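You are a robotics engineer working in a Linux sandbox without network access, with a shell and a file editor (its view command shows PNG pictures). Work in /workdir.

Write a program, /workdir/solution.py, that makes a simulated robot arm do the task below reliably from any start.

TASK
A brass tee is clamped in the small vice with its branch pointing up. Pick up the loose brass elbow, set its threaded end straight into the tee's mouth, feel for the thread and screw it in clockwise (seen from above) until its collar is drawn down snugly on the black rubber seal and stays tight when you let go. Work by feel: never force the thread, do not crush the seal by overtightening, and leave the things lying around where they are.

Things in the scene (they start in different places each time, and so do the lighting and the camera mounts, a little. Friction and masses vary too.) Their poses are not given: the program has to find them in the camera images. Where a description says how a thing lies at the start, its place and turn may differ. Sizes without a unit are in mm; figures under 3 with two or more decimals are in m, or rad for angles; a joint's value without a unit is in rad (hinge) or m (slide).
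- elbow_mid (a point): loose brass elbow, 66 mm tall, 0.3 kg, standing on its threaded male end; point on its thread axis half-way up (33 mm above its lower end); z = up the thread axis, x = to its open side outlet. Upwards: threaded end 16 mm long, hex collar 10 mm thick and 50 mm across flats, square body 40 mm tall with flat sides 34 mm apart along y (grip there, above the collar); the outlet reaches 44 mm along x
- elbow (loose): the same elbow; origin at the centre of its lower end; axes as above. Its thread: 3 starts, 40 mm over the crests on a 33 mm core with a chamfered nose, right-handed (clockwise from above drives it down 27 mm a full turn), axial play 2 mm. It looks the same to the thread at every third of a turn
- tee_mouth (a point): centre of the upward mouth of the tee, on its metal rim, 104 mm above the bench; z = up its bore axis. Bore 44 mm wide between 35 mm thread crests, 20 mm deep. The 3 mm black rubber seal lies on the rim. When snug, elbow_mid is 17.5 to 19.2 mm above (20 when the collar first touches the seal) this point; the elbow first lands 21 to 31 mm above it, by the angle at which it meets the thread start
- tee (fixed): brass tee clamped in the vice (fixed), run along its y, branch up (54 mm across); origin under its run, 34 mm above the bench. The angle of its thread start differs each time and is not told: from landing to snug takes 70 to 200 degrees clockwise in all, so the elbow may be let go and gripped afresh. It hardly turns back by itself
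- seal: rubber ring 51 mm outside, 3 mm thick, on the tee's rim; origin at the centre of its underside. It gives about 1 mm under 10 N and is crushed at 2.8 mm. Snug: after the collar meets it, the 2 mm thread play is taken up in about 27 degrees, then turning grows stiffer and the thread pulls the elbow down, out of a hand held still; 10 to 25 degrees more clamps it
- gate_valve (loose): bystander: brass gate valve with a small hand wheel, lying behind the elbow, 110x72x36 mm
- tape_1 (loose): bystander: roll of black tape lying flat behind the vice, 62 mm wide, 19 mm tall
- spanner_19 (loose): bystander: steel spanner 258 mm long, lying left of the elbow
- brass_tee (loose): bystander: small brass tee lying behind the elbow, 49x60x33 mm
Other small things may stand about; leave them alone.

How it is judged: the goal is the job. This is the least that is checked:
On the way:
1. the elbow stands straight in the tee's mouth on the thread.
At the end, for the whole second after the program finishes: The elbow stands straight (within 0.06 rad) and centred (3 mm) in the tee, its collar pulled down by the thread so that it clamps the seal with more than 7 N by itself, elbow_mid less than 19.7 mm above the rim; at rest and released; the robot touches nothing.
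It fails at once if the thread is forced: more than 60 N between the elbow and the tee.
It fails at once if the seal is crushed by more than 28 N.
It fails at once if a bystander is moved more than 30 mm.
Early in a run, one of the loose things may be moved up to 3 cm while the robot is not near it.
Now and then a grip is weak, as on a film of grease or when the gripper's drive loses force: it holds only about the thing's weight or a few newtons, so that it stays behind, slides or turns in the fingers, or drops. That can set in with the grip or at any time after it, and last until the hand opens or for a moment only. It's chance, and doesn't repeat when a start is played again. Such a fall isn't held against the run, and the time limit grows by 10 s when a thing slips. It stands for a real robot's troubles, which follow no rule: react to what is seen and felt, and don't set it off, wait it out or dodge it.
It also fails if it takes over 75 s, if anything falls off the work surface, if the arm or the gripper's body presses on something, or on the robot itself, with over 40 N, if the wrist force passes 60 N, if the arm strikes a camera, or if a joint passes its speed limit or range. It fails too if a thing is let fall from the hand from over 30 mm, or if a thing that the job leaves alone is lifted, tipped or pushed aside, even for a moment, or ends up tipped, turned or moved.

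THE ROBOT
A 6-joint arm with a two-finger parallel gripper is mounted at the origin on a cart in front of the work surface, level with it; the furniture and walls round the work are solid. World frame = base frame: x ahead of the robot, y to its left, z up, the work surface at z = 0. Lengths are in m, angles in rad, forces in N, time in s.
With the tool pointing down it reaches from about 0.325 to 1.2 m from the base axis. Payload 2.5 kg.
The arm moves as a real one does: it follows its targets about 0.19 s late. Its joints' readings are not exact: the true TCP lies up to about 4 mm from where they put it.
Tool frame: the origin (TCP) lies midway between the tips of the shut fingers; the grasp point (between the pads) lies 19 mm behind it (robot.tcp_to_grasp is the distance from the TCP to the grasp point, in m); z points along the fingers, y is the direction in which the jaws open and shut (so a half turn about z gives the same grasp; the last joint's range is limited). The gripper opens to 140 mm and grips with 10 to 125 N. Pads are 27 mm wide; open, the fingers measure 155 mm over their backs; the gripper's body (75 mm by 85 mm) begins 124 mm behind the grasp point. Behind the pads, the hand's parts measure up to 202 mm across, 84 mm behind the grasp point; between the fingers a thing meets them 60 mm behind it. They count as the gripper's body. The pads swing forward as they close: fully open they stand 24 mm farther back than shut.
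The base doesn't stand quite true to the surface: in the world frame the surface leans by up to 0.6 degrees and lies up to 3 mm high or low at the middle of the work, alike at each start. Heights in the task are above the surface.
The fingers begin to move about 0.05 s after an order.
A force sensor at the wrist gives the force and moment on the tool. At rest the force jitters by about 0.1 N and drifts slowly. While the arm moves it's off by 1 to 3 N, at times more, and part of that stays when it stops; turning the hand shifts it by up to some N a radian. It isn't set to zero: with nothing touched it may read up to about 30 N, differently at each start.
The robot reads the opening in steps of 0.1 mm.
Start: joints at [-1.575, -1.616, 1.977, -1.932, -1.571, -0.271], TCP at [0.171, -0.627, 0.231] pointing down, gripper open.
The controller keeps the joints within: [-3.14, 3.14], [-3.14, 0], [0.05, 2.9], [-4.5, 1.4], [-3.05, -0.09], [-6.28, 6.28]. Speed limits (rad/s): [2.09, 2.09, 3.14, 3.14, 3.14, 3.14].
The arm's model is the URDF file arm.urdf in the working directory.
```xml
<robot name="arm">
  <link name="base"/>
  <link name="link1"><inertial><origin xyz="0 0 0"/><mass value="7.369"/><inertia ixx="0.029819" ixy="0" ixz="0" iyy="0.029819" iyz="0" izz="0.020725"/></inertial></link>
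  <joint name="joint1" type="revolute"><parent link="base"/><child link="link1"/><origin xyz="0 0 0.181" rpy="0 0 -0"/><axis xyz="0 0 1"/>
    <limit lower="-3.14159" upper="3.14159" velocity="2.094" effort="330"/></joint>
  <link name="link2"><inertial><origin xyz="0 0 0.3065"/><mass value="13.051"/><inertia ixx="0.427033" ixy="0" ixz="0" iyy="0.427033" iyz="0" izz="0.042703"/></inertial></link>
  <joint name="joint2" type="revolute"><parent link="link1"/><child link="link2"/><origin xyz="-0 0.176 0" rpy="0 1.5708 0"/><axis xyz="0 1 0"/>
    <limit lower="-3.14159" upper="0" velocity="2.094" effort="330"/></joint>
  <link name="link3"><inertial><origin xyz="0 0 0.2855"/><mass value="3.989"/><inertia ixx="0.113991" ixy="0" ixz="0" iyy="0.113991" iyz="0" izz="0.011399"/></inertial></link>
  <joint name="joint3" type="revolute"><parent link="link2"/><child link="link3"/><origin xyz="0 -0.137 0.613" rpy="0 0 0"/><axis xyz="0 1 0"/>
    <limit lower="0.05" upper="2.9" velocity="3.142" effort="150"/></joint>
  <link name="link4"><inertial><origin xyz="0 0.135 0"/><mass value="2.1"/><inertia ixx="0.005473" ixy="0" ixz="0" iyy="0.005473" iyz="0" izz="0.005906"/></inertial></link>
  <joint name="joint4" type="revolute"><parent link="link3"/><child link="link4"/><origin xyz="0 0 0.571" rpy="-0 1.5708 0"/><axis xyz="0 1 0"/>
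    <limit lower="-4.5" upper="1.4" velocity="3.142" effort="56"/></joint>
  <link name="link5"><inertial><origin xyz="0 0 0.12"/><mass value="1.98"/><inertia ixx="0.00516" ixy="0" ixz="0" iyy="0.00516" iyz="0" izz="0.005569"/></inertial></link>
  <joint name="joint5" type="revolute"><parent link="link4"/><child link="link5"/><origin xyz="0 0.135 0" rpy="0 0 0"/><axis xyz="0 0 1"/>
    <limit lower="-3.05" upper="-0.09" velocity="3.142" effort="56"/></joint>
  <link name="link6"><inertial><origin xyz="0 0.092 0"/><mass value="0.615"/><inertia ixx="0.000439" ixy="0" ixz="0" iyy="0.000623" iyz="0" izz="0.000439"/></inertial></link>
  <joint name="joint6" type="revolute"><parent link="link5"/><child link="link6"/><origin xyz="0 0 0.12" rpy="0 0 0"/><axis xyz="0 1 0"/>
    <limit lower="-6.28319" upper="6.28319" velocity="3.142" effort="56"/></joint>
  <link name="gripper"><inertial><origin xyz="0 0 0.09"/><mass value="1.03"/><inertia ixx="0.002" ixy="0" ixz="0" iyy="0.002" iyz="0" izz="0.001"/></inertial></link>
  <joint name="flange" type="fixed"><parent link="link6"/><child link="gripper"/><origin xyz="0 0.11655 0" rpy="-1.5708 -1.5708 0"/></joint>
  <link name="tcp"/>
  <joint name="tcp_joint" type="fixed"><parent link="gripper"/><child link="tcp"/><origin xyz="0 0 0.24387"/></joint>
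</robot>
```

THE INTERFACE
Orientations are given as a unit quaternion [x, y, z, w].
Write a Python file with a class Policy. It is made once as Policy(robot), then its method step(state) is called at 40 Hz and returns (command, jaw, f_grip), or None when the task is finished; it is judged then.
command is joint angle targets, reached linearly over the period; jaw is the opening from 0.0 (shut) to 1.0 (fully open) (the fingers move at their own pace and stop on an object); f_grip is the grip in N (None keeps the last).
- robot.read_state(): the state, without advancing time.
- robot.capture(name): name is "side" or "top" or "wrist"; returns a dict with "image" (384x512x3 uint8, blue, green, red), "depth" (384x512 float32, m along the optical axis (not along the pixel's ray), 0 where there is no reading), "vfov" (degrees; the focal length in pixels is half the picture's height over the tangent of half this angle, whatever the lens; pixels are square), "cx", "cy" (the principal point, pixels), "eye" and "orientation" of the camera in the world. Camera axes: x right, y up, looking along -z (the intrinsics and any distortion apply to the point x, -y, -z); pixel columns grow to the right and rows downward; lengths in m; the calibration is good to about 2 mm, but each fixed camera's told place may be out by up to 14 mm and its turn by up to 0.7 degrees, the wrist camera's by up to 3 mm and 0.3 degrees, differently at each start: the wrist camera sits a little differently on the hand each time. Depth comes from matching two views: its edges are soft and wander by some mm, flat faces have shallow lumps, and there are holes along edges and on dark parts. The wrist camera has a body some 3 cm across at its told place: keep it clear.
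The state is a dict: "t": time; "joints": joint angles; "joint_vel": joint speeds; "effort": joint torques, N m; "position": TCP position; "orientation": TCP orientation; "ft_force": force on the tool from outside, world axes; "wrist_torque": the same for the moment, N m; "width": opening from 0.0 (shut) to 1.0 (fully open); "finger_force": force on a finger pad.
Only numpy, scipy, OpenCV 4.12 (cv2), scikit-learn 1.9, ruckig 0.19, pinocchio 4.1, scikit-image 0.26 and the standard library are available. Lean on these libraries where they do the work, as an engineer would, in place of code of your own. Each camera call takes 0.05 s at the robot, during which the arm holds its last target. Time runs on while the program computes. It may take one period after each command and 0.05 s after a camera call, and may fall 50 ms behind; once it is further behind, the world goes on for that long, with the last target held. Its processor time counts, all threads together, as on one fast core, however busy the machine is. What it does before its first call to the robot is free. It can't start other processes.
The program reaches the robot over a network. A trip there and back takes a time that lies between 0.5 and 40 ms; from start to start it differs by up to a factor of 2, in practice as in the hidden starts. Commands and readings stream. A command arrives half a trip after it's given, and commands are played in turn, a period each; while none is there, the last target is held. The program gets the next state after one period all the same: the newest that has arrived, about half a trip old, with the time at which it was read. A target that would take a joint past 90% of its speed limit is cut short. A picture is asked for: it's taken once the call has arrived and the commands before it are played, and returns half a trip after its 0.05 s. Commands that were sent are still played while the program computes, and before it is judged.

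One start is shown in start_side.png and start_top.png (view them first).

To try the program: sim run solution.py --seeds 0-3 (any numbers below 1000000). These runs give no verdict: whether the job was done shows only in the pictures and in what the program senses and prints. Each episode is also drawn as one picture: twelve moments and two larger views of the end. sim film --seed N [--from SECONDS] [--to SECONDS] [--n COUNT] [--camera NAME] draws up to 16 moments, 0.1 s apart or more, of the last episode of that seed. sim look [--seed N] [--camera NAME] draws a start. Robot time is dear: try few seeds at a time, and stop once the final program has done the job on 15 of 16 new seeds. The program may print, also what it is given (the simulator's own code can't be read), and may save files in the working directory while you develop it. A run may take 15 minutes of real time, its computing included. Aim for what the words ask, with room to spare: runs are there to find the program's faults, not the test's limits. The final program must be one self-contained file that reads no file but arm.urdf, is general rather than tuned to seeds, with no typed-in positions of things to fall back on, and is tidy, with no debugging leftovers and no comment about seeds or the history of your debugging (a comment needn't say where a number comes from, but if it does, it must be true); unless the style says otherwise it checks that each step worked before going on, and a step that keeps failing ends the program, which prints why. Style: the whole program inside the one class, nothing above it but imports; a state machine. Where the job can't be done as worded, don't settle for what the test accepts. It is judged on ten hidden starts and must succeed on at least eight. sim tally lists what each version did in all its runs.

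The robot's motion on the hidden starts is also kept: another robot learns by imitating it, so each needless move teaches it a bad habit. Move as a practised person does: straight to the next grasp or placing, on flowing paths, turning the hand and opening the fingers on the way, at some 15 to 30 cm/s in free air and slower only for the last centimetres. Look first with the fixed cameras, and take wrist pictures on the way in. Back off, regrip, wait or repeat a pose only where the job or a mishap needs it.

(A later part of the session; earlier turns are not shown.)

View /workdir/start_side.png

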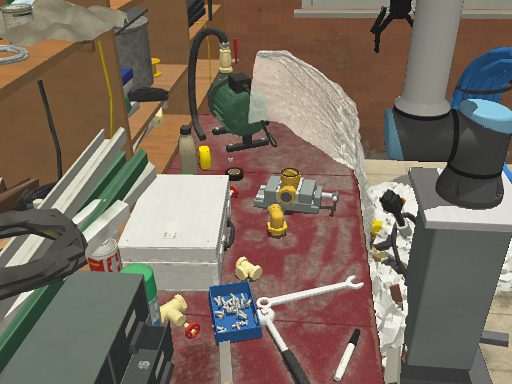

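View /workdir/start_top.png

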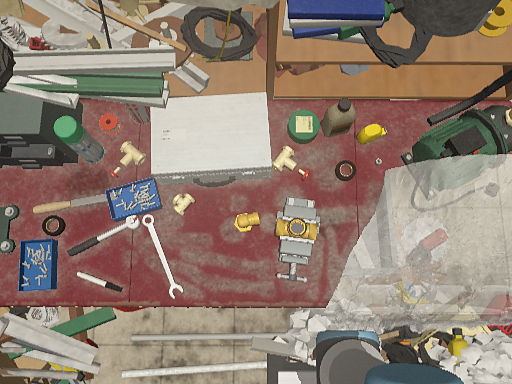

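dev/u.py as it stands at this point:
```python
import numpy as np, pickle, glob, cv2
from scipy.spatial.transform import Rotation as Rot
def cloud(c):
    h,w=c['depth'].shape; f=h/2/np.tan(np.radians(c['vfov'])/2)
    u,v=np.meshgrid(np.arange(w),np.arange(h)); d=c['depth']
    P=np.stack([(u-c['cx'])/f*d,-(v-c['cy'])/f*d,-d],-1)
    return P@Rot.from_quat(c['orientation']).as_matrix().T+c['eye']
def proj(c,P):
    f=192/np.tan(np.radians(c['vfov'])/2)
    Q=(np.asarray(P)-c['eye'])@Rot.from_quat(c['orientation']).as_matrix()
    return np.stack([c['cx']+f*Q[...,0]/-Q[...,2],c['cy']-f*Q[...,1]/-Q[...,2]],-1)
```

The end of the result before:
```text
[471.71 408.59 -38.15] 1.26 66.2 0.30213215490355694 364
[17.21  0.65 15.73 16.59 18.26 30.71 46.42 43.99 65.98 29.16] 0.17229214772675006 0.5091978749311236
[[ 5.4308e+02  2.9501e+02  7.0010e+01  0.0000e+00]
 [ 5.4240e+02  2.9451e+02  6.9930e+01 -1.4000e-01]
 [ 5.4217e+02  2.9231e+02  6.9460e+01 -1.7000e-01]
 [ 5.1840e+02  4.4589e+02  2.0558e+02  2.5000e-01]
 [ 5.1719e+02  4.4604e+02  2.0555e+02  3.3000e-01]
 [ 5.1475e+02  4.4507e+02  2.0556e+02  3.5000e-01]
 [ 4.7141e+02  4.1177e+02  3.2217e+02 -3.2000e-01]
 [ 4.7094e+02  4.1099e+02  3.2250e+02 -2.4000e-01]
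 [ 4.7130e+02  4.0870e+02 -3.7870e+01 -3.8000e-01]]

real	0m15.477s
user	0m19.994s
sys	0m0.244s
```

```bash
cd /workdir/dev; python -c "import matplotlib; print(matplotlib.__version__)"; cat > pl.py <<'E'
import numpy as np, cv2
COL=[(0,0,220),(0,150,0),(220,0,0),(0,0,0),(200,0,200),(0,150,200)]
def panel(t,Y,title,W=950,H=230,marks=()):
    im=np.full((H,W,3),255,'u1'); Y=np.asarray(Y,float).reshape(len(t),-1); lo,hi=np.nanmin(Y),np.nanmax(Y)+1e-9
    X=lambda v:(55+(v-t[0])/(t[-1]-t[0])*(W-60)); Z=lambda v:(H-18-(v-lo)/(hi-lo)*(H-30))
    def ticks(a,b,n):
        s=10**np.floor(np.log10((b-a)/n)); s*=[k for k in(1,2,5,10) if (b-a)/(s*k)<=n*1.3][0]; return np.arange(np.ceil(a/s),b/s)*s
    for v in ticks(lo,hi,6): cv2.line(im,(55,int(Z(v))),(W,int(Z(v))),(220,)*3); cv2.putText(im,'%.4g'%v,(0,int(Z(v))+4),0,.42,(0,0,0))
    for v in ticks(t[0],t[-1],14): cv2.line(im,(int(X(v)),0),(int(X(v)),H-18),(220,)*3); cv2.putText(im,'%.4g'%v,(int(X(v))-8,H-4),0,.42,(0,0,0))
    for v,n in marks:
        if t[0]<=v<=t[-1]: cv2.line(im,(int(X(v)),0),(int(X(v)),H-18),(200,180,0)); cv2.putText(im,n,(int(X(v)),30),0,.4,(160,120,0))
    for k in range(Y.shape[1]): cv2.polylines(im,[np.c_[X(t),Z(Y[:,k])].astype('i4')],False,COL[k],1,cv2.LINE_AA)
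    cv2.putText(im,title,(60,12),0,.5,(0,0,0)); return im
E
cat > v6.py <<'E'
from u import *; from pl import *
p,l=pickle.load(open(sorted(glob.glob('w_*.pkl'))[0],'rb'))
t=np.array([s['t'] for s,_ in l]); X=np.array([x for _,x in l]); g=lambda k:np.array([s[k] for s,_ in l])
P=g('position')
cv2.imwrite('a.png',np.vstack([panel(t,np.c_[np.gradient(X[:,1],t),np.gradient(P[:,1],t)],'vy',1600),panel(t,(X[:,:3]-P)*1e3,'err',1600),panel(t,g('ft_force'),'F',1600),panel(t,g('wrist_torque'),'T',1600),panel(t,g('width')*140,'w',1600),panel(t,np.gradient(t),'dt',1600)]))
for d in range(4,11): print(d,np.abs(X[:80-d,1]-P[d:80,1]).max())
print((X[-1,:3]-P[-1])*1e3)
# finger points in tool frame
ims=[]
for fn in sorted(glob.glob('w_*.pkl')):
    c=pickle.load(open(fn,'rb'))[0][-1]; R=Rot.from_quat(c['st']['orientation']).as_matrix(); Q=(cloud(c)[c['depth']>0]-c['st']['position'])@R*1e3
    for z in (-10,-20,-30,-40,-50):
        print([np.round(np.percentile(Q[(abs(Q[:,2]-z)<3)&(abs(Q[:,1]-s*21)<3)&(abs(Q[:,0])<30),0],[25,50,75]),1) for s in(1,-1)])
    print()
E
python v6.py
```

View /workdir/dev/a.png

```text
4 0.046355310368721425
5 0.036385797924300856
6 0.026440960857486207
7 0.016611802659780628
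8 0.007301854315055145
9 0.00559448707837229
10 0.014736562523735841
[-0.00076657 -0.01886726 -0.00667257]
[array([10.3, 10.5, 10.7]), array([11.1, 11.4, 11.5])]
[array([10.7, 11. , 11.1]), array([11. , 11.3, 11.5])]
[array([10.9, 11.3, 11.6]), array([10.9, 11.4, 11.7])]
[array([11.6, 12.1, 12.3]), array([10.7, 11.5, 11.7])]
[array([11.3, 11.7, 11.9]), array([11.2, 11.5, 11.7])]

[array([10.1, 11.4, 11.8]), array([-4.4,  9.4, 10.9])]
[array([10.3, 11.7, 11.9]), array([-4.3,  7. , 10.3])]
[array([ 8.1, 11.8, 12.2]), array([-3.4,  4.4, 10.4])]
[array([11.9, 12.4, 12.6]), array([-4.2,  4.3, 11. ])]
[array([ 9.9, 12.2, 12.6]), array([-5.4,  3.3, 10.6])]

[array([10.6, 11. , 11.5]), array([10.5, 11.3, 11.4])]
[array([10.5, 11.4, 11.6]), array([ 9.2, 11. , 11.2])]
[array([11.2, 11.5, 11.7]), array([ 9.4, 10.8, 11.2])]
[array([10.7, 11.1, 11.4]), array([ 9.1, 10.5, 11. ])]
[array([10.2, 10.8, 11.2]), array([10.8, 11. , 11. ])]

Traceback (most recent call last):
  File "<string>", line 1, in <module>
    import matplotlib; print(matplotlib.__version__)
    ^^^^^^^^^^^^^^^^^
ModuleNotFoundError: No module named 'matplotlib'
```

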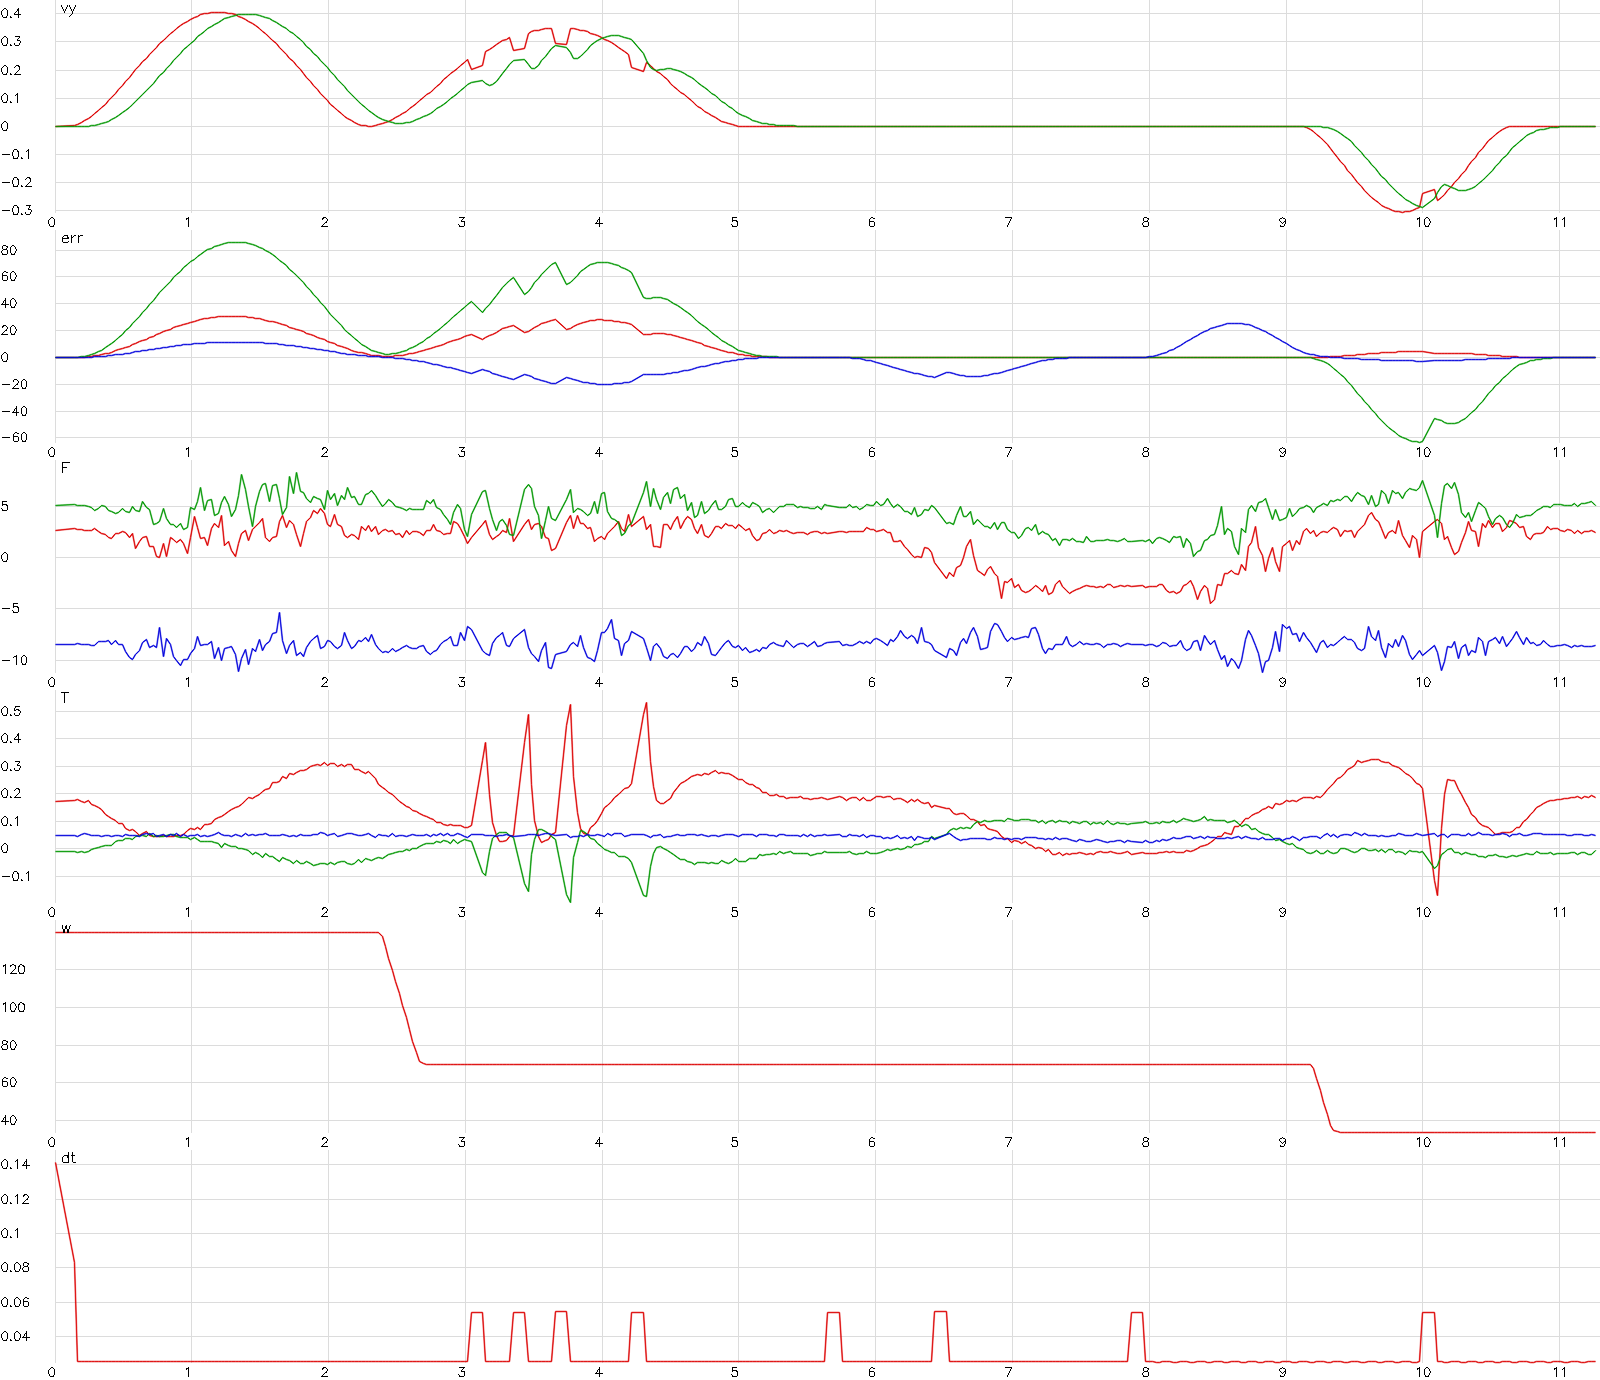

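```bash
cd /workdir; cat > solution.py <<'E'
import cv2
import numpy as np
import pinocchio as pin
import ruckig
from scipy.ndimage import map_coordinates
from scipy.optimize import least_squares
from scipy.spatial import ConvexHull
from scipy.spatial.transform import Rotation
from skimage.measure import find_contours


class Policy:
    DT = 0.025
    DOWN = np.diag([1.0, -1.0, -1.0])
    JAW_SPAN = 0.140
    BODY_WIDTH = 0.034
    ELBOW_HEIGHT = 0.066
    RIM_HEIGHT = 0.104
    SEAL_RADIUS = 0.024
    SEAL_THICKNESS = 0.003
    LEAD = 0.027 / (2 * np.pi)
    CRUISE_Z = 0.27
    GRASP_Z = 0.031
    OPENING = 0.070
    GRIP = 80.0
    SPEED = 0.28

    def __init__(self, robot):
        cv2.setNumThreads(1)
        self.robot = robot
        self.model = pin.buildModelFromUrdf("arm.urdf")
        self.data = self.model.createData()
        self.tcp = self.model.getFrameId("tcp")
        self.parts = self._elbow_parts()
        self.faces = [np.unique(ConvexHull(p).equations.round(6), axis=0) for p in self.parts]
        self.strokes = []
        self.jaw = self.JAW_SPAN
        self.q = None
        self.state = "survey"
        self.activity = self.survey()

    def step(self, state):
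        self.now = state
        self.rotation = Rotation.from_quat(state["orientation"]).as_matrix()
        if self.q is None:
            self.q = np.array(state["joints"])
            self.pose = np.r_[state["position"], self._heading(self.rotation), 0.0, 0.0]
        while True:
            try:
                next(self.activity)
                break
            except StopIteration as ended:
                self.state = ended.value
                if self.state is None:
                    return None
                self.activity = getattr(self, self.state)()
        self._advance()
        return self.q.copy(), self.jaw / self.JAW_SPAN, self.GRIP

    # ---------------------------------------------------------------- states

    def survey(self):
        self.elbow = self.mouth = None
        for camera in ("top", "side"):
            elbow, mouth = self._find_parts(self._look(camera))
            self.elbow = self.elbow or elbow
            self.mouth = mouth if self.mouth is None else self.mouth
            if self.elbow and self.mouth is not None:
                return "reach"
            yield
        print("not found")

    def _grasp_pose(self, near):
        rotation, foot = self.elbow
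        yaw = near + self._wrap(self._heading(rotation) - near, np.pi)
        return np.r_[foot + [0, 0, self.GRASP_Z], yaw, 0, 0]

    def reach(self):
        toward = self.mouth - self.elbow[1]
        grasp = self._grasp_pose(np.arctan2(toward[1], toward[0]))
        self._go(z=self.CRUISE_Z)
        self._go(xy=grasp[:2], yaw=grasp[3])
        yield from self._until(lambda: self._to_go() < 0.45)
        self.jaw = self.OPENING
        yield from self._until(lambda: self._to_go() < 0.20)
        self._go(z=grasp[2] + 0.09, speed=0.2)
        yield from self._until(lambda: self._to_go() < 0.01)
        view = self._look("wrist")
        self.elbow = yield from self._find_standing(view, self.elbow[1])
        grasp = self._grasp_pose(grasp[3])
        self._go(xy=grasp[:2], yaw=grasp[3])
        self._go(z=grasp[2], speed=0.12)
        yield from self._until(lambda: not self.strokes)
        yield from self._wait(0.2)
        return "grip"

    def grip(self):
        self.jaw = 0.0
        yield from self._wait(0.6)
        rotation, foot = self.elbow
        self.held = (self.rotation.T @ rotation, self.rotation.T @ (foot - self.now["position"]))
        return "carry"

    def carry(self):
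        floor = self.pose[2]
        self._go(z=self.mouth[2] + self.GRASP_Z + 0.035)
        yield from self._until(lambda: self.pose[2] > floor + 0.05)
        toward = self.mouth - self.pose[:3]
        bearing = np.arctan2(toward[1], toward[0])
        yaw = np.clip(self.pose[3], bearing - 0.5, bearing + 0.9)
        self._go(xy=self.mouth[:2], yaw=yaw, speed=0.22)
        yield from self._until(lambda: self._to_go() < 0.04)
        view = self._look("wrist")
        self.mouth = self._find_mouth(view, self.mouth)
        yield
        yield from self._find_held(view)
        nose = self.mouth + [0, 0, 0.008]
        goal = nose - self._orientation(self._goal()) @ self.held[1]
        self._go(xy=goal[:2])
        self._go(z=goal[2], speed=0.08)
        yield from self._until(lambda: not self.strokes)
        yield from self._wait(0.5)
        view = self._look("wrist")
        yield from self._find_held(view)
        return "screw"

    def screw(self):
        samples = []
        for _ in range(8):
            samples.append(self._wrench())
            yield
        self.bias = np.mean(samples, axis=0)
        offset = self.held[1].copy()
        nose = self.pose[:3] + self._orientation(self.pose) @ offset
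        landed = None
        push = 0
        while True:
            force, moment = (self._wrench() - self.bias).reshape(2, 3) @ self.rotation.T
            side = np.array([-moment[1], moment[0]]) / 0.27
            push += 0.5 * (force[2] - push)
            if landed is None:
                rate, sink = 0, 0.0005 * (8 - push)
                if push > 4:
                    landed = self.now["t"]
            else:
                rate = 0.5 * min(1, max(0, self.now["t"] - landed - 1))
                sink = rate * self.LEAD + 0.0002 * (4 - push)
            nose += np.r_[0.0003 * side, -sink] * self.DT
            self.pose[3] -= rate * self.DT
            self.pose[:3] = nose - self._orientation(self.pose) @ offset
            self.probe = np.r_[force, moment, side]
            if moment[2] > 0.5 or self.q[5] > 6.1 or abs(push) > 25 or self.now["t"] > 35:
                break
            yield
        yield from self._wait(0.6)
        return "release"

    def release(self):
        self.jaw = self.OPENING
        yield from self._wait(0.5)
        self._go(z=self.pose[2] + 0.07)
        yield from self._until(lambda: not self.strokes)
        yield from self._wait(0.4)
        self._look("wrist")

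    # ---------------------------------------------------------------- motion

    def _wrench(self):
        return np.r_[self.now["ft_force"] @ self.rotation, self.now["wrist_torque"] @ self.rotation]

    @staticmethod
    def _wrap(angle, period=2 * np.pi):
        return (angle + period / 2) % period - period / 2

    @staticmethod
    def _heading(rotation):
        return np.arctan2(rotation[1, 0], rotation[0, 0])

    @staticmethod
    def _turn(angle):
        return pin.exp3(np.array([0.0, 0.0, angle]))

    def _orientation(self, pose):
        return self._turn(pose[3]) @ self.DOWN @ pin.exp3(np.r_[pose[4:], 0.0])

    def _goal(self):
        return self.pose + sum((s["span"] * (1 - s["done"]) for s in self.strokes), np.zeros(6))

    def _to_go(self):
        return np.linalg.norm((self._goal() - self.pose)[:2])

    def _go(self, xy=None, z=None, yaw=None, tilt=None, speed=SPEED):
        goal, span = self._goal(), np.zeros(6)
        for axes, value in ((np.s_[:2], xy), (2, z), (3, yaw), (np.s_[4:], tilt)):
            if value is not None:
                span[axes] = value - goal[axes]
        length = max(np.linalg.norm(span[:3]), 0.16 * np.linalg.norm(span[3:]), 1e-4)
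        limits, path = ruckig.InputParameter(1), ruckig.Trajectory(1)
        limits.current_position, limits.target_position = [0.0], [1.0]
        limits.max_velocity = [speed / length]
        limits.max_acceleration = [0.7 / length]
        limits.max_jerk = [3.0 / length]
        ruckig.Ruckig(1).calculate(limits, path)
        self.strokes.append({"span": span, "path": path, "time": 0.0, "done": 0.0})

    def _advance(self):
        for stroke in self.strokes:
            stroke["time"] += self.DT
            done = stroke["path"].at_time(min(stroke["time"], stroke["path"].duration))[0][0]
            self.pose += stroke["span"] * (done - stroke["done"])
            stroke["done"] = done
        self.strokes = [s for s in self.strokes if s["time"] < s["path"].duration]
        rotation = self._orientation(self.pose)
        for _ in range(3):
            jacobian = pin.computeFrameJacobian(self.model, self.data, self.q, self.tcp, pin.LOCAL_WORLD_ALIGNED)
            frame = pin.updateFramePlacement(self.model, self.data, self.tcp)
            error = np.r_[self.pose[:3] - frame.translation, pin.log3(rotation @ frame.rotation.T)]
            self.q += np.linalg.solve(jacobian, error)

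    @staticmethod
    def _until(condition):
        while not condition():
            yield

    def _wait(self, seconds):
        end = self.now["t"] + seconds
        yield from self._until(lambda: self.now["t"] >= end)

    # ---------------------------------------------------------------- vision

    @staticmethod
    def _elbow_parts():
        """The elbow as convex pieces, each a list of corners in the elbow's frame."""
        def ring(count, radius, z, squareness=1.0):
            angle = np.arange(count) * 2 * np.pi / count
            unit = np.c_[np.cos(angle), np.sin(angle)]
            return np.c_[radius * np.sign(unit) * np.abs(unit) ** squareness, np.full(count, z)]

        def drum(count, radius, low, high):
            return np.vstack([ring(count, radius, low), ring(count, radius, high)])

        dome = [ring(16, 17 * np.cos(a) ** 0.65, 50.3 + 15.7 * np.sin(a) ** 0.65, 0.65)
                for a in (0.0, 0.35, 0.75, 1.15, 1.5)]
        body = np.vstack([ring(16, 17, 26, 0.65)] + dome)
        outlet = [drum(20, *size)[:, [2, 0, 1]] + [0, 0, 46.3] for size in ((16.5, 0, 31), (18.1, 31, 44))]
        return [p / 1000 for p in (drum(16, 18, 1, 16), drum(6, 28.9, 16, 26), body, *outlet)]

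    def _look(self, camera):
        """A picture with its world points and a measure of yellowness that shadows hardly change."""
        view = dict(self.robot.capture(camera))
        depth = view["depth"]
        rows, columns = depth.shape
        view["focal"] = rows / 2 / np.tan(np.radians(view["vfov"]) / 2)
        view["axes"] = Rotation.from_quat(view["orientation"]).as_matrix() @ self.DOWN
        right = ((np.arange(columns) - view["cx"]) / view["focal"]).astype(np.float32)
        down = ((np.arange(rows) - view["cy"]) / view["focal"]).astype(np.float32)
        local = cv2.merge([depth * right, depth * down[:, None], depth])
        view["points"] = cv2.transform(local, np.c_[view["axes"], view["eye"]])
        view["points"][depth <= 0] = np.nan
        blue, green, red = cv2.split(view["image"].astype(np.float32))
        view["dark"] = cv2.blur(red, (3, 3)) < 45
        view["yellow"] = np.where(view["dark"], 0, (green - blue) / (red + 10))
        view["red"] = (red - green) / (red + 10)
        if camera == "wrist":
            if not hasattr(self, "mount"):
                pass
            view["hand"] = view["axes"] @ self.mount[0].T
            view["tcp"] = view["eye"] - view["hand"] @ self.mount[1]
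        return view

    @staticmethod
    def _project(view, points):
        local = (points - view["eye"]) @ view["axes"]
        return local[..., :2] / local[..., 2:] * view["focal"] + [view["cx"], view["cy"]]

    @staticmethod
    def _bench_height(view, place):
        """Height of the bench under a place, from a plane through the bare bench round it."""
        points = view["points"][::4, ::4].reshape(-1, 3) - np.r_[place[:2], 0]
        bare = (view["red"][::4, ::4] > 0.2) & ~view["dark"][::4, ::4]
        points = points[bare.ravel() & (np.abs(points[:, 2]) < 0.04) & (np.hypot(*points[:, :2].T) < 0.17)]
        if len(points) < 30:
            return None
        basis = np.c_[points[:, :2], np.ones(len(points))]
        plane = np.array([0, 0, np.median(points[:, 2])])
        for band in (0.008, 0.003):
            near = np.abs(basis @ plane - points[:, 2]) < band
            plane = np.linalg.lstsq(basis[near], points[near, 2], rcond=None)[0]
        return plane[2]

    def _brass_blobs(self, view, least):
        points = view["points"]
        mask = ((view["yellow"] > least) & (view["red"] > 0.02) & (view["red"] < 0.35)
                & (np.abs(points[..., 2] - 0.06) < 0.09)).astype(np.uint8)
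        _, labels, boxes, _ = cv2.connectedComponentsWithStats(cv2.dilate(mask, np.ones((3, 3), np.uint8)))
        for label, (x, y, w, h, area) in enumerate(boxes[1:], 1):
            box = np.s_[y:y + h, x:x + w]
            if area > 100:
                inside = (labels[box] == label) & (mask[box] > 0)
                if inside.sum() > 60:
                    yield points[box][inside].astype(float), np.median(view["yellow"][box][inside])

    def _find_parts(self, view):
        elbows, mouths = [], []
        for points, yellow in self._brass_blobs(view, 0.31):
            centre = points.mean(axis=0)
            bench = self._bench_height(view, centre)
            if bench is None or yellow < 0.34:
                continue
            top = np.percentile(points[:, 2], 95) - bench
            upper = points[points[:, 2] > bench + top - 0.016, :2]
            axis = np.linalg.eigh(np.cov(upper.T))[1][:, 1]
            size = np.linalg.norm(np.ptp(points[:, :2], axis=0))
            if abs(top - self.ELBOW_HEIGHT) < 0.014 and 0.055 < size < 0.125:
                pose = self._turn(np.arctan2(axis[1], axis[0])), np.r_[centre[:2], bench]
                elbows.append((abs(top - self.ELBOW_HEIGHT), pose))
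            if abs(top - self.RIM_HEIGHT) < 0.014 and 0.06 < size < 0.19:
                mouths.append((abs(top - self.RIM_HEIGHT), np.r_[upper.mean(axis=0), bench + self.RIM_HEIGHT]))
        return [min(found, key=lambda f: f[0])[1] if found else None for found in (elbows, mouths)]

    def _find_mouth(self, view, guess):
        """Centre of the tee's rim, from the dark ring that the seal draws on the brass."""
        bench = self._bench_height(view, guess)
        if bench is None:
            return None
        centre = np.r_[guess[:2], bench + self.RIM_HEIGHT + self.SEAL_THICKNESS / 2]

        def sample(offsets):
            pixels = self._project(view, centre + np.dstack([offsets, np.zeros(offsets.shape[:2])]))
            return map_coordinates(view["yellow"], [pixels[..., 1], pixels[..., 0]], order=1)

        grid = np.dstack(np.meshgrid(*[np.arange(-70, 71) * 0.001] * 2))
        radius = np.linalg.norm(grid[41:-41, 41:-41], axis=2)
        seal, brass = np.abs(radius - self.SEAL_RADIUS) < 0.001, np.abs(radius - 0.0203) < 0.001
        template = (brass / brass.sum() - seal / seal.sum()).astype(np.float32)
        _, _, _, (u, v) = cv2.minMaxLoc(cv2.matchTemplate(sample(grid), template, cv2.TM_CCORR))
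        centre[:2] += grid[v + 29, u + 29]
        angle = np.arange(72) * np.pi / 36
        spokes = np.c_[np.cos(angle), np.sin(angle)]
        radii = self.SEAL_RADIUS + np.linspace(-0.0035, 0.0035, 29)
        for _ in range(2):
            profile = sample(spokes[:, None] * radii[:, None])
            level = np.minimum(profile[:, :12].max(axis=1), profile[:, 17:].max(axis=1))
            clear = (level > 0.15) & (profile[:, 8:21].min(axis=1) < 0.4 * level)
            if clear.sum() < 22:
                return None
            rim = 17 + profile[:, 17:].argmax(axis=1)
            dip = (np.maximum(0.7 * level[:, None] - profile, 0) * (np.arange(29) < rim[:, None]))[clear]
            ring = spokes[clear] * (dip @ radii / (dip.sum(axis=1) + 1e-9))[:, None]
            fit = least_squares(lambda c: np.linalg.norm(1000 * ring - c, axis=1) - 1000 * self.SEAL_RADIUS,
                                np.zeros(2), loss="cauchy", f_scale=0.3)
            centre[:2] += fit.x / 1000
        print("ring", clear.sum(), np.median(fit.fun).round(2), np.median(np.abs(fit.fun)).round(2), centre)
        return centre - [0, 0, self.SEAL_THICKNESS / 2]

    def _evidence(self, view, centre, reach):
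        """Outline pixels and surface points of the brass within reach of a place."""
        u, v = self._project(view, centre).astype(int)
        half = int(1.2 * reach * view["focal"] / np.linalg.norm(centre - view["eye"]))
        left, top = max(u - half, 0), max(v - half, 0)
        box = np.s_[top:max(v + half, 0), left:max(u + half, 0)]
        yellow, points = view["yellow"][box], view["points"][box]
        near = np.linalg.norm(points - centre, axis=2) < reach
        brass = near & (yellow > 0.21)
        if brass.sum() < 400:
            return None
        core = cv2.erode((yellow > 0.18).astype(np.uint8), np.ones((7, 7), np.uint8)) > 0
        outline = np.vstack(find_contours(yellow, 0.55 * np.median(yellow[brass])))
        usable = cv2.dilate((brass & core).astype(np.uint8), np.ones((11, 11), np.uint8)) > 0
        usable &= cv2.dilate(view["dark"][box].astype(np.uint8), np.ones((5, 5), np.uint8)) == 0
        outline = outline[usable[tuple(outline.round().astype(int).T)]][:, ::-1] + [left, top]
        surface = points[brass & core].astype(float)
        if len(outline) < 40 or len(surface) < 200:
            return None
        return outline[::len(outline) // 130 + 1], surface[::len(surface) // 110 + 1]

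    def _misfit(self, view, evidence, rotation, foot):
        """Distances, in pixels and millimetres, of the evidence from an elbow at the given pose."""
        outline, surface = evidence
        local = (surface - foot) @ rotation
        edges, depths = [], []
        for corners, faces in zip(self.parts, self.faces):
            pixels = self._project(view, corners @ rotation.T + foot)
            hull = pixels[cv2.convexHull(pixels.astype(np.float32), returnPoints=False)[:, 0]]
            sides = np.diff(hull, axis=0, append=hull[:1])
            normals = sides[:, ::-1] * [1, -1] / np.hypot(*sides.T)[:, None]
            edges.append((normals @ outline.T - (hull * normals).sum(axis=1)[:, None]).max(axis=0))
            depths.append((faces[:, :3] @ local.T + faces[:, 3:]).max(axis=0))
        return np.r_[np.min(edges, axis=0) - 0.25, 600 * np.min(depths, axis=0)]

    def _fit(self, view, evidence, pose, free=6):
        """Refine an elbow's pose (free: x, y, z, yaw and then its lean); also the share of evidence it explains."""
        rotation, foot = pose
        middle = np.array([0.0, 0.0, 0.04])
        pivot = foot + rotation @ middle

        def moved(x):
            x = np.r_[x, np.zeros(6 - free)]
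            turned = pin.exp3(x[[4, 5, 3]] / 30) @ rotation
            return turned, pivot + x[:3] / 1000 - turned @ middle

        x = np.zeros(free)
        for scale in (3.0, 0.6):
            fit = least_squares(lambda x: self._misfit(view, evidence, *moved(x - 10)), x + 10,
                                loss="cauchy", f_scale=scale, max_nfev=7, ftol=3e-3)
            x = fit.x - 10
            yield
        return moved(x), np.mean(np.abs(fit.fun) < 1.2)

    def _find_standing(self, view, guess):
        blobs = [p for p, _ in self._brass_blobs(view, 0.22) if len(p) > 600
                 and abs(np.percentile(p[:, 2], 95) - guess[2] - self.ELBOW_HEIGHT) < 0.015]
        points = min(blobs, key=lambda p: np.linalg.norm(p.mean(axis=0) - guess))
        top = np.percentile(points[:, 2], 97)
        upper = points[points[:, 2] > top - 0.016, :2]
        axis = np.linalg.eigh(np.cov(upper.T))[1][:, 1]
        centre = np.r_[upper.mean(axis=0), top - self.ELBOW_HEIGHT]
        evidence = self._evidence(view, centre + [0, 0, 0.04], 0.055)
        yield
        poses = [(self._turn(np.arctan2(a[1], a[0])), centre - 0.015 * np.r_[a, 0]) for a in (axis, -axis)]
        pose = min(poses, key=lambda p: np.log1p(self._misfit(view, evidence, *p) ** 2 / 9).sum())
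        pose, share = yield from self._fit(view, evidence, pose, 4)
        print("standing", pose[1], self._heading(pose[0]), share)
        return pose

    def _find_held(self, view):
        hand, tcp = view["hand"], view["tcp"]
        rotation, foot = hand @ self.held[0], tcp + hand @ self.held[1]
        evidence = self._evidence(view, foot + rotation @ [0.008, 0, 0.045], 0.048)
        yield
        (rotation, foot), share = yield from self._fit(view, evidence, (rotation, foot))
        print("held before", self.held[1].round(4), self.held[0][:, 2].round(3))
        self.held = hand.T @ rotation, hand.T @ (foot - tcp)
        print("held", self.held[1].round(4), self.held[0][:, 2].round(3), self.held[0][:, 0].round(3), share)
E
python - <<'E'
s=open('/workdir/solution.py').read()
s=s.replace('''            if not hasattr(self, "mount"):
                pass
''','''            if self.mount is None:
                self.mount = self.rotation.T @ view["axes"], self.rotation.T @ (view["eye"] - self.now["position"])
''').replace("        self.q = None\n","        self.q = None\n        self.mount = None\n").replace("        self.elbow = self.mouth = None\n","        self.elbow = self.mouth = None\n        self._look(\"wrist\")\n")
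open('/workdir/solution.py','w').write(s)
E
cat > dev/tail.py <<'E'

import pickle, time, os
_P=Policy
class Policy(_P):
    def __init__(s,r):
        super().__init__(r); s.log=[]; s.pics=[]; s.last=None; s.probe=np.zeros(8)
    def _look(s,c):
        v=super()._look(c); s.pics.append({k:v[k] for k in('image','depth','vfov','cx','cy','eye','orientation')}|dict(name=c,t=s.now['t'],state=s.state,st=s.now,held=getattr(s,'held',None),mouth=getattr(s,'mouth',None))); return v
    def step(s,st):
        t0=time.process_time()
        try: o=super().step(st)
        except Exception:
            import traceback; print(traceback.format_exc()); o=None
        cpu=time.process_time()-t0
        if s.state!=s.last: print('%.2f'%st['t'],s.state); s.last=s.state
        s.log.append(dict(st,pose=s.pose.copy(),state=s.state,cpu=cpu,probe=s.probe,jaw=s.jaw))
        if o is None:
            n='/workdir/dev/r_%d.pkl'%(time.time_ns()//1000%10**11); print(n,'cpu max %.3f'%max(l['cpu'] for l in s.log))
            pickle.dump(dict(log=s.log,pics=s.pics,held=getattr(s,'held',None),mouth=s.mouth),open(n,'wb'))
        return o
E
cat > dev/go.sh <<'E'
cd /workdir; cat solution.py dev/tail.py $2 > dev/run.py; sim run dev/run.py --seeds $1 | grep -v drawn
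E
cat > dev/off.py <<'E'
import sys,os,time; sys.path.insert(0,'/workdir'); os.chdir('/workdir')
from u import *
from solution import Policy
class Rb:
    def capture(s,n): return s.c
rb=Rb(); P=Policy(rb); P.mount=(np.eye(3),np.zeros(3))
def look(c,n='top'): rb.c=c; return P._look(n)
def run(g):
    ts=[]
    while True:
        t=time.perf_counter()
        try: next(g)
        except StopIteration as e: ts.append(time.perf_counter()-t); run.ts=np.round(np.array(ts)*1e3); return e.value
        ts.append(time.perf_counter()-t)
E
cd dev; cat > t1.py <<'E'
from off import *
for fn in sorted(glob.glob('dev/start_*.pkl')):
    d=pickle.load(open(fn,'rb'))
    for n in('top','side'):
        t=time.perf_counter(); e,m=P._find_parts(look(d[n])); print(n,e and (e[1].round(3),round(P._heading(e[0])%np.pi,2)),m if m is None else m.round(3),round(time.perf_counter()-t,3))
for fn in sorted(glob.glob('dev/w_*.pkl')):
    p,_=pickle.load(open(fn,'rb')); e,m=P._find_parts(look(p[0])); print(e[1],P._heading(e[0]),m)
    for i in (6,7,8): run(P._find_standing(look(p[i]),e[1])); print(run.ts)
    for i in (3,4,9,10): t=time.perf_counter(); print(P._find_mouth(look(p[i]),m),time.perf_counter()-t)
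E
OMP_NUM_THREADS=1 python t1.py
```

```text
top (array([0.546, 0.314, 0.009]), np.float64(1.29)) [0.568 0.034 0.113] 0.03
side (array([ 0.535,  0.325, -0.015]), np.float64(1.4)) [0.561 0.037 0.086] 0.013
top (array([0.52 , 0.262, 0.004]), np.float64(2.37)) [0.564 0.055 0.11 ] 0.014
side (array([0.524, 0.282, 0.01 ]), np.float64(2.13)) [0.564 0.072 0.117] 0.014
top (array([0.473, 0.393, 0.007]), np.float64(2.44)) [0.524 0.051 0.11 ] 0.014
side (array([ 0.479,  0.405, -0.016]), np.float64(2.42)) [0.531 0.053 0.086] 0.012
top (array([ 0.474,  0.462, -0.004]), np.float64(0.43)) [0.533 0.145 0.097] 0.014
side (array([ 0.481,  0.452, -0.001]), np.float64(0.46)) [0.542 0.122 0.103] 0.014
top (array([ 0.454,  0.356, -0.015]), np.float64(0.57)) [0.463 0.137 0.089] 0.013
side (array([ 0.466,  0.353, -0.014]), np.float64(0.76)) [0.485 0.121 0.087] 0.011
top (array([ 0.53 ,  0.263, -0.012]), np.float64(2.35)) [0.488 0.071 0.093] 0.014
side (array([ 0.827, -0.097,  0.001]), np.float64(2.48)) None 0.013
top (array([0.404, 0.201, 0.005]), np.float64(2.84)) [0.647 0.04  0.112] 0.013
side (array([0.406, 0.229, 0.003]), np.float64(2.22)) [0.641 0.058 0.109] 0.012
top (array([ 0.51 ,  0.279, -0.005]), np.float64(0.62)) [ 0.493 -0.025  0.098] 0.015
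side (array([0.511, 0.291, 0.001]), np.float64(0.99)) [ 0.494 -0.006  0.105] 0.014
[ 0.82540522 -0.11838549  0.00867102] 2.048656501746206 [0.56789046 0.03202971 0.11277212]
standing [0.5430561  0.29490487 0.00174139] 1.2220636814690191 0.995475113122172
[ 5. 22. 12.  0.]
standing [0.54239479 0.29438275 0.00162641] 1.2221114884579753 0.990990990990991
[ 6. 24. 13.  1.]
standing [0.54215802 0.29221367 0.00155343] 1.2126267041923533 0.9910313901345291
[ 6. 25. 12.  1.]
ring 55 -0.24 0.24 [0.56364548 0.03114407 0.10842022]
[0.56364548 0.03114407 0.10692022] 0.020677235999983168
ring 57 -0.28 0.29 [0.56452084 0.03178186 0.10798525]
[0.56452084 0.03178186 0.10648525] 0.02317027499998403
None 0.012823506000017915
ring 68 -0.38 0.38 [0.56453945 0.0317658  0.10713927]
[0.56453945 0.0317658  0.10563927] 0.022084518000042408
[ 0.47347826  0.46238893 -0.00372993] -2.708041409514467 [0.53388185 0.1477853  0.09666861]
standing [5.18454121e-01 4.45902262e-01 2.52411449e-04] -2.697988624075884 0.970873786407767
[ 5. 23.  9.  0.]
standing [5.17278682e-01 4.46044657e-01 2.40051360e-04] -2.6966163891279176 0.985981308411215
[ 5. 23.  8.  0.]
standing [5.14785898e-01 4.45113981e-01 3.86571620e-04] -2.6946398425713207 0.9915254237288136
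[ 6. 20.  8.  0.]
None 0.010196143999905871
ring 44 -0.23 0.29 [0.54657574 0.12903479 0.10551084]
[0.54657574 0.12903479 0.10401084] 0.016597411000020657
None 0.008761531999994077
ring 72 -0.35 0.35 [0.54626765 0.12833938 0.10520029]
[0.54626765 0.12833938 0.10370029] 0.019127153999988877
[0.47253025 0.39392524 0.00631453] 2.4190036422314067 [0.52514496 0.05172882 0.10980942]
standing [0.47129914 0.41175545 0.00134888] -0.6601067145126345 0.9903381642512077
[ 6. 24.  8.  1.]
standing [0.47089182 0.41094626 0.0014866 ] -0.6544352996838583 0.9155555555555556
[ 6. 19. 12.  1.]
standing [0.47132009 0.40878596 0.00116468] -0.6633267295888006 0.978448275862069
[ 7. 27.  8.  1.]
ring 24 -0.06 0.13 [0.51297759 0.04477576 0.10710816]
[0.51297759 0.04477576 0.10560816] 0.019149295000033817
None 0.013150112999937846
None 0.01131171000008635
ring 72 -0.61 0.61 [0.51418634 0.04534246 0.10711795]
[0.51418634 0.04534246 0.10561795] 0.025627182999983233
```

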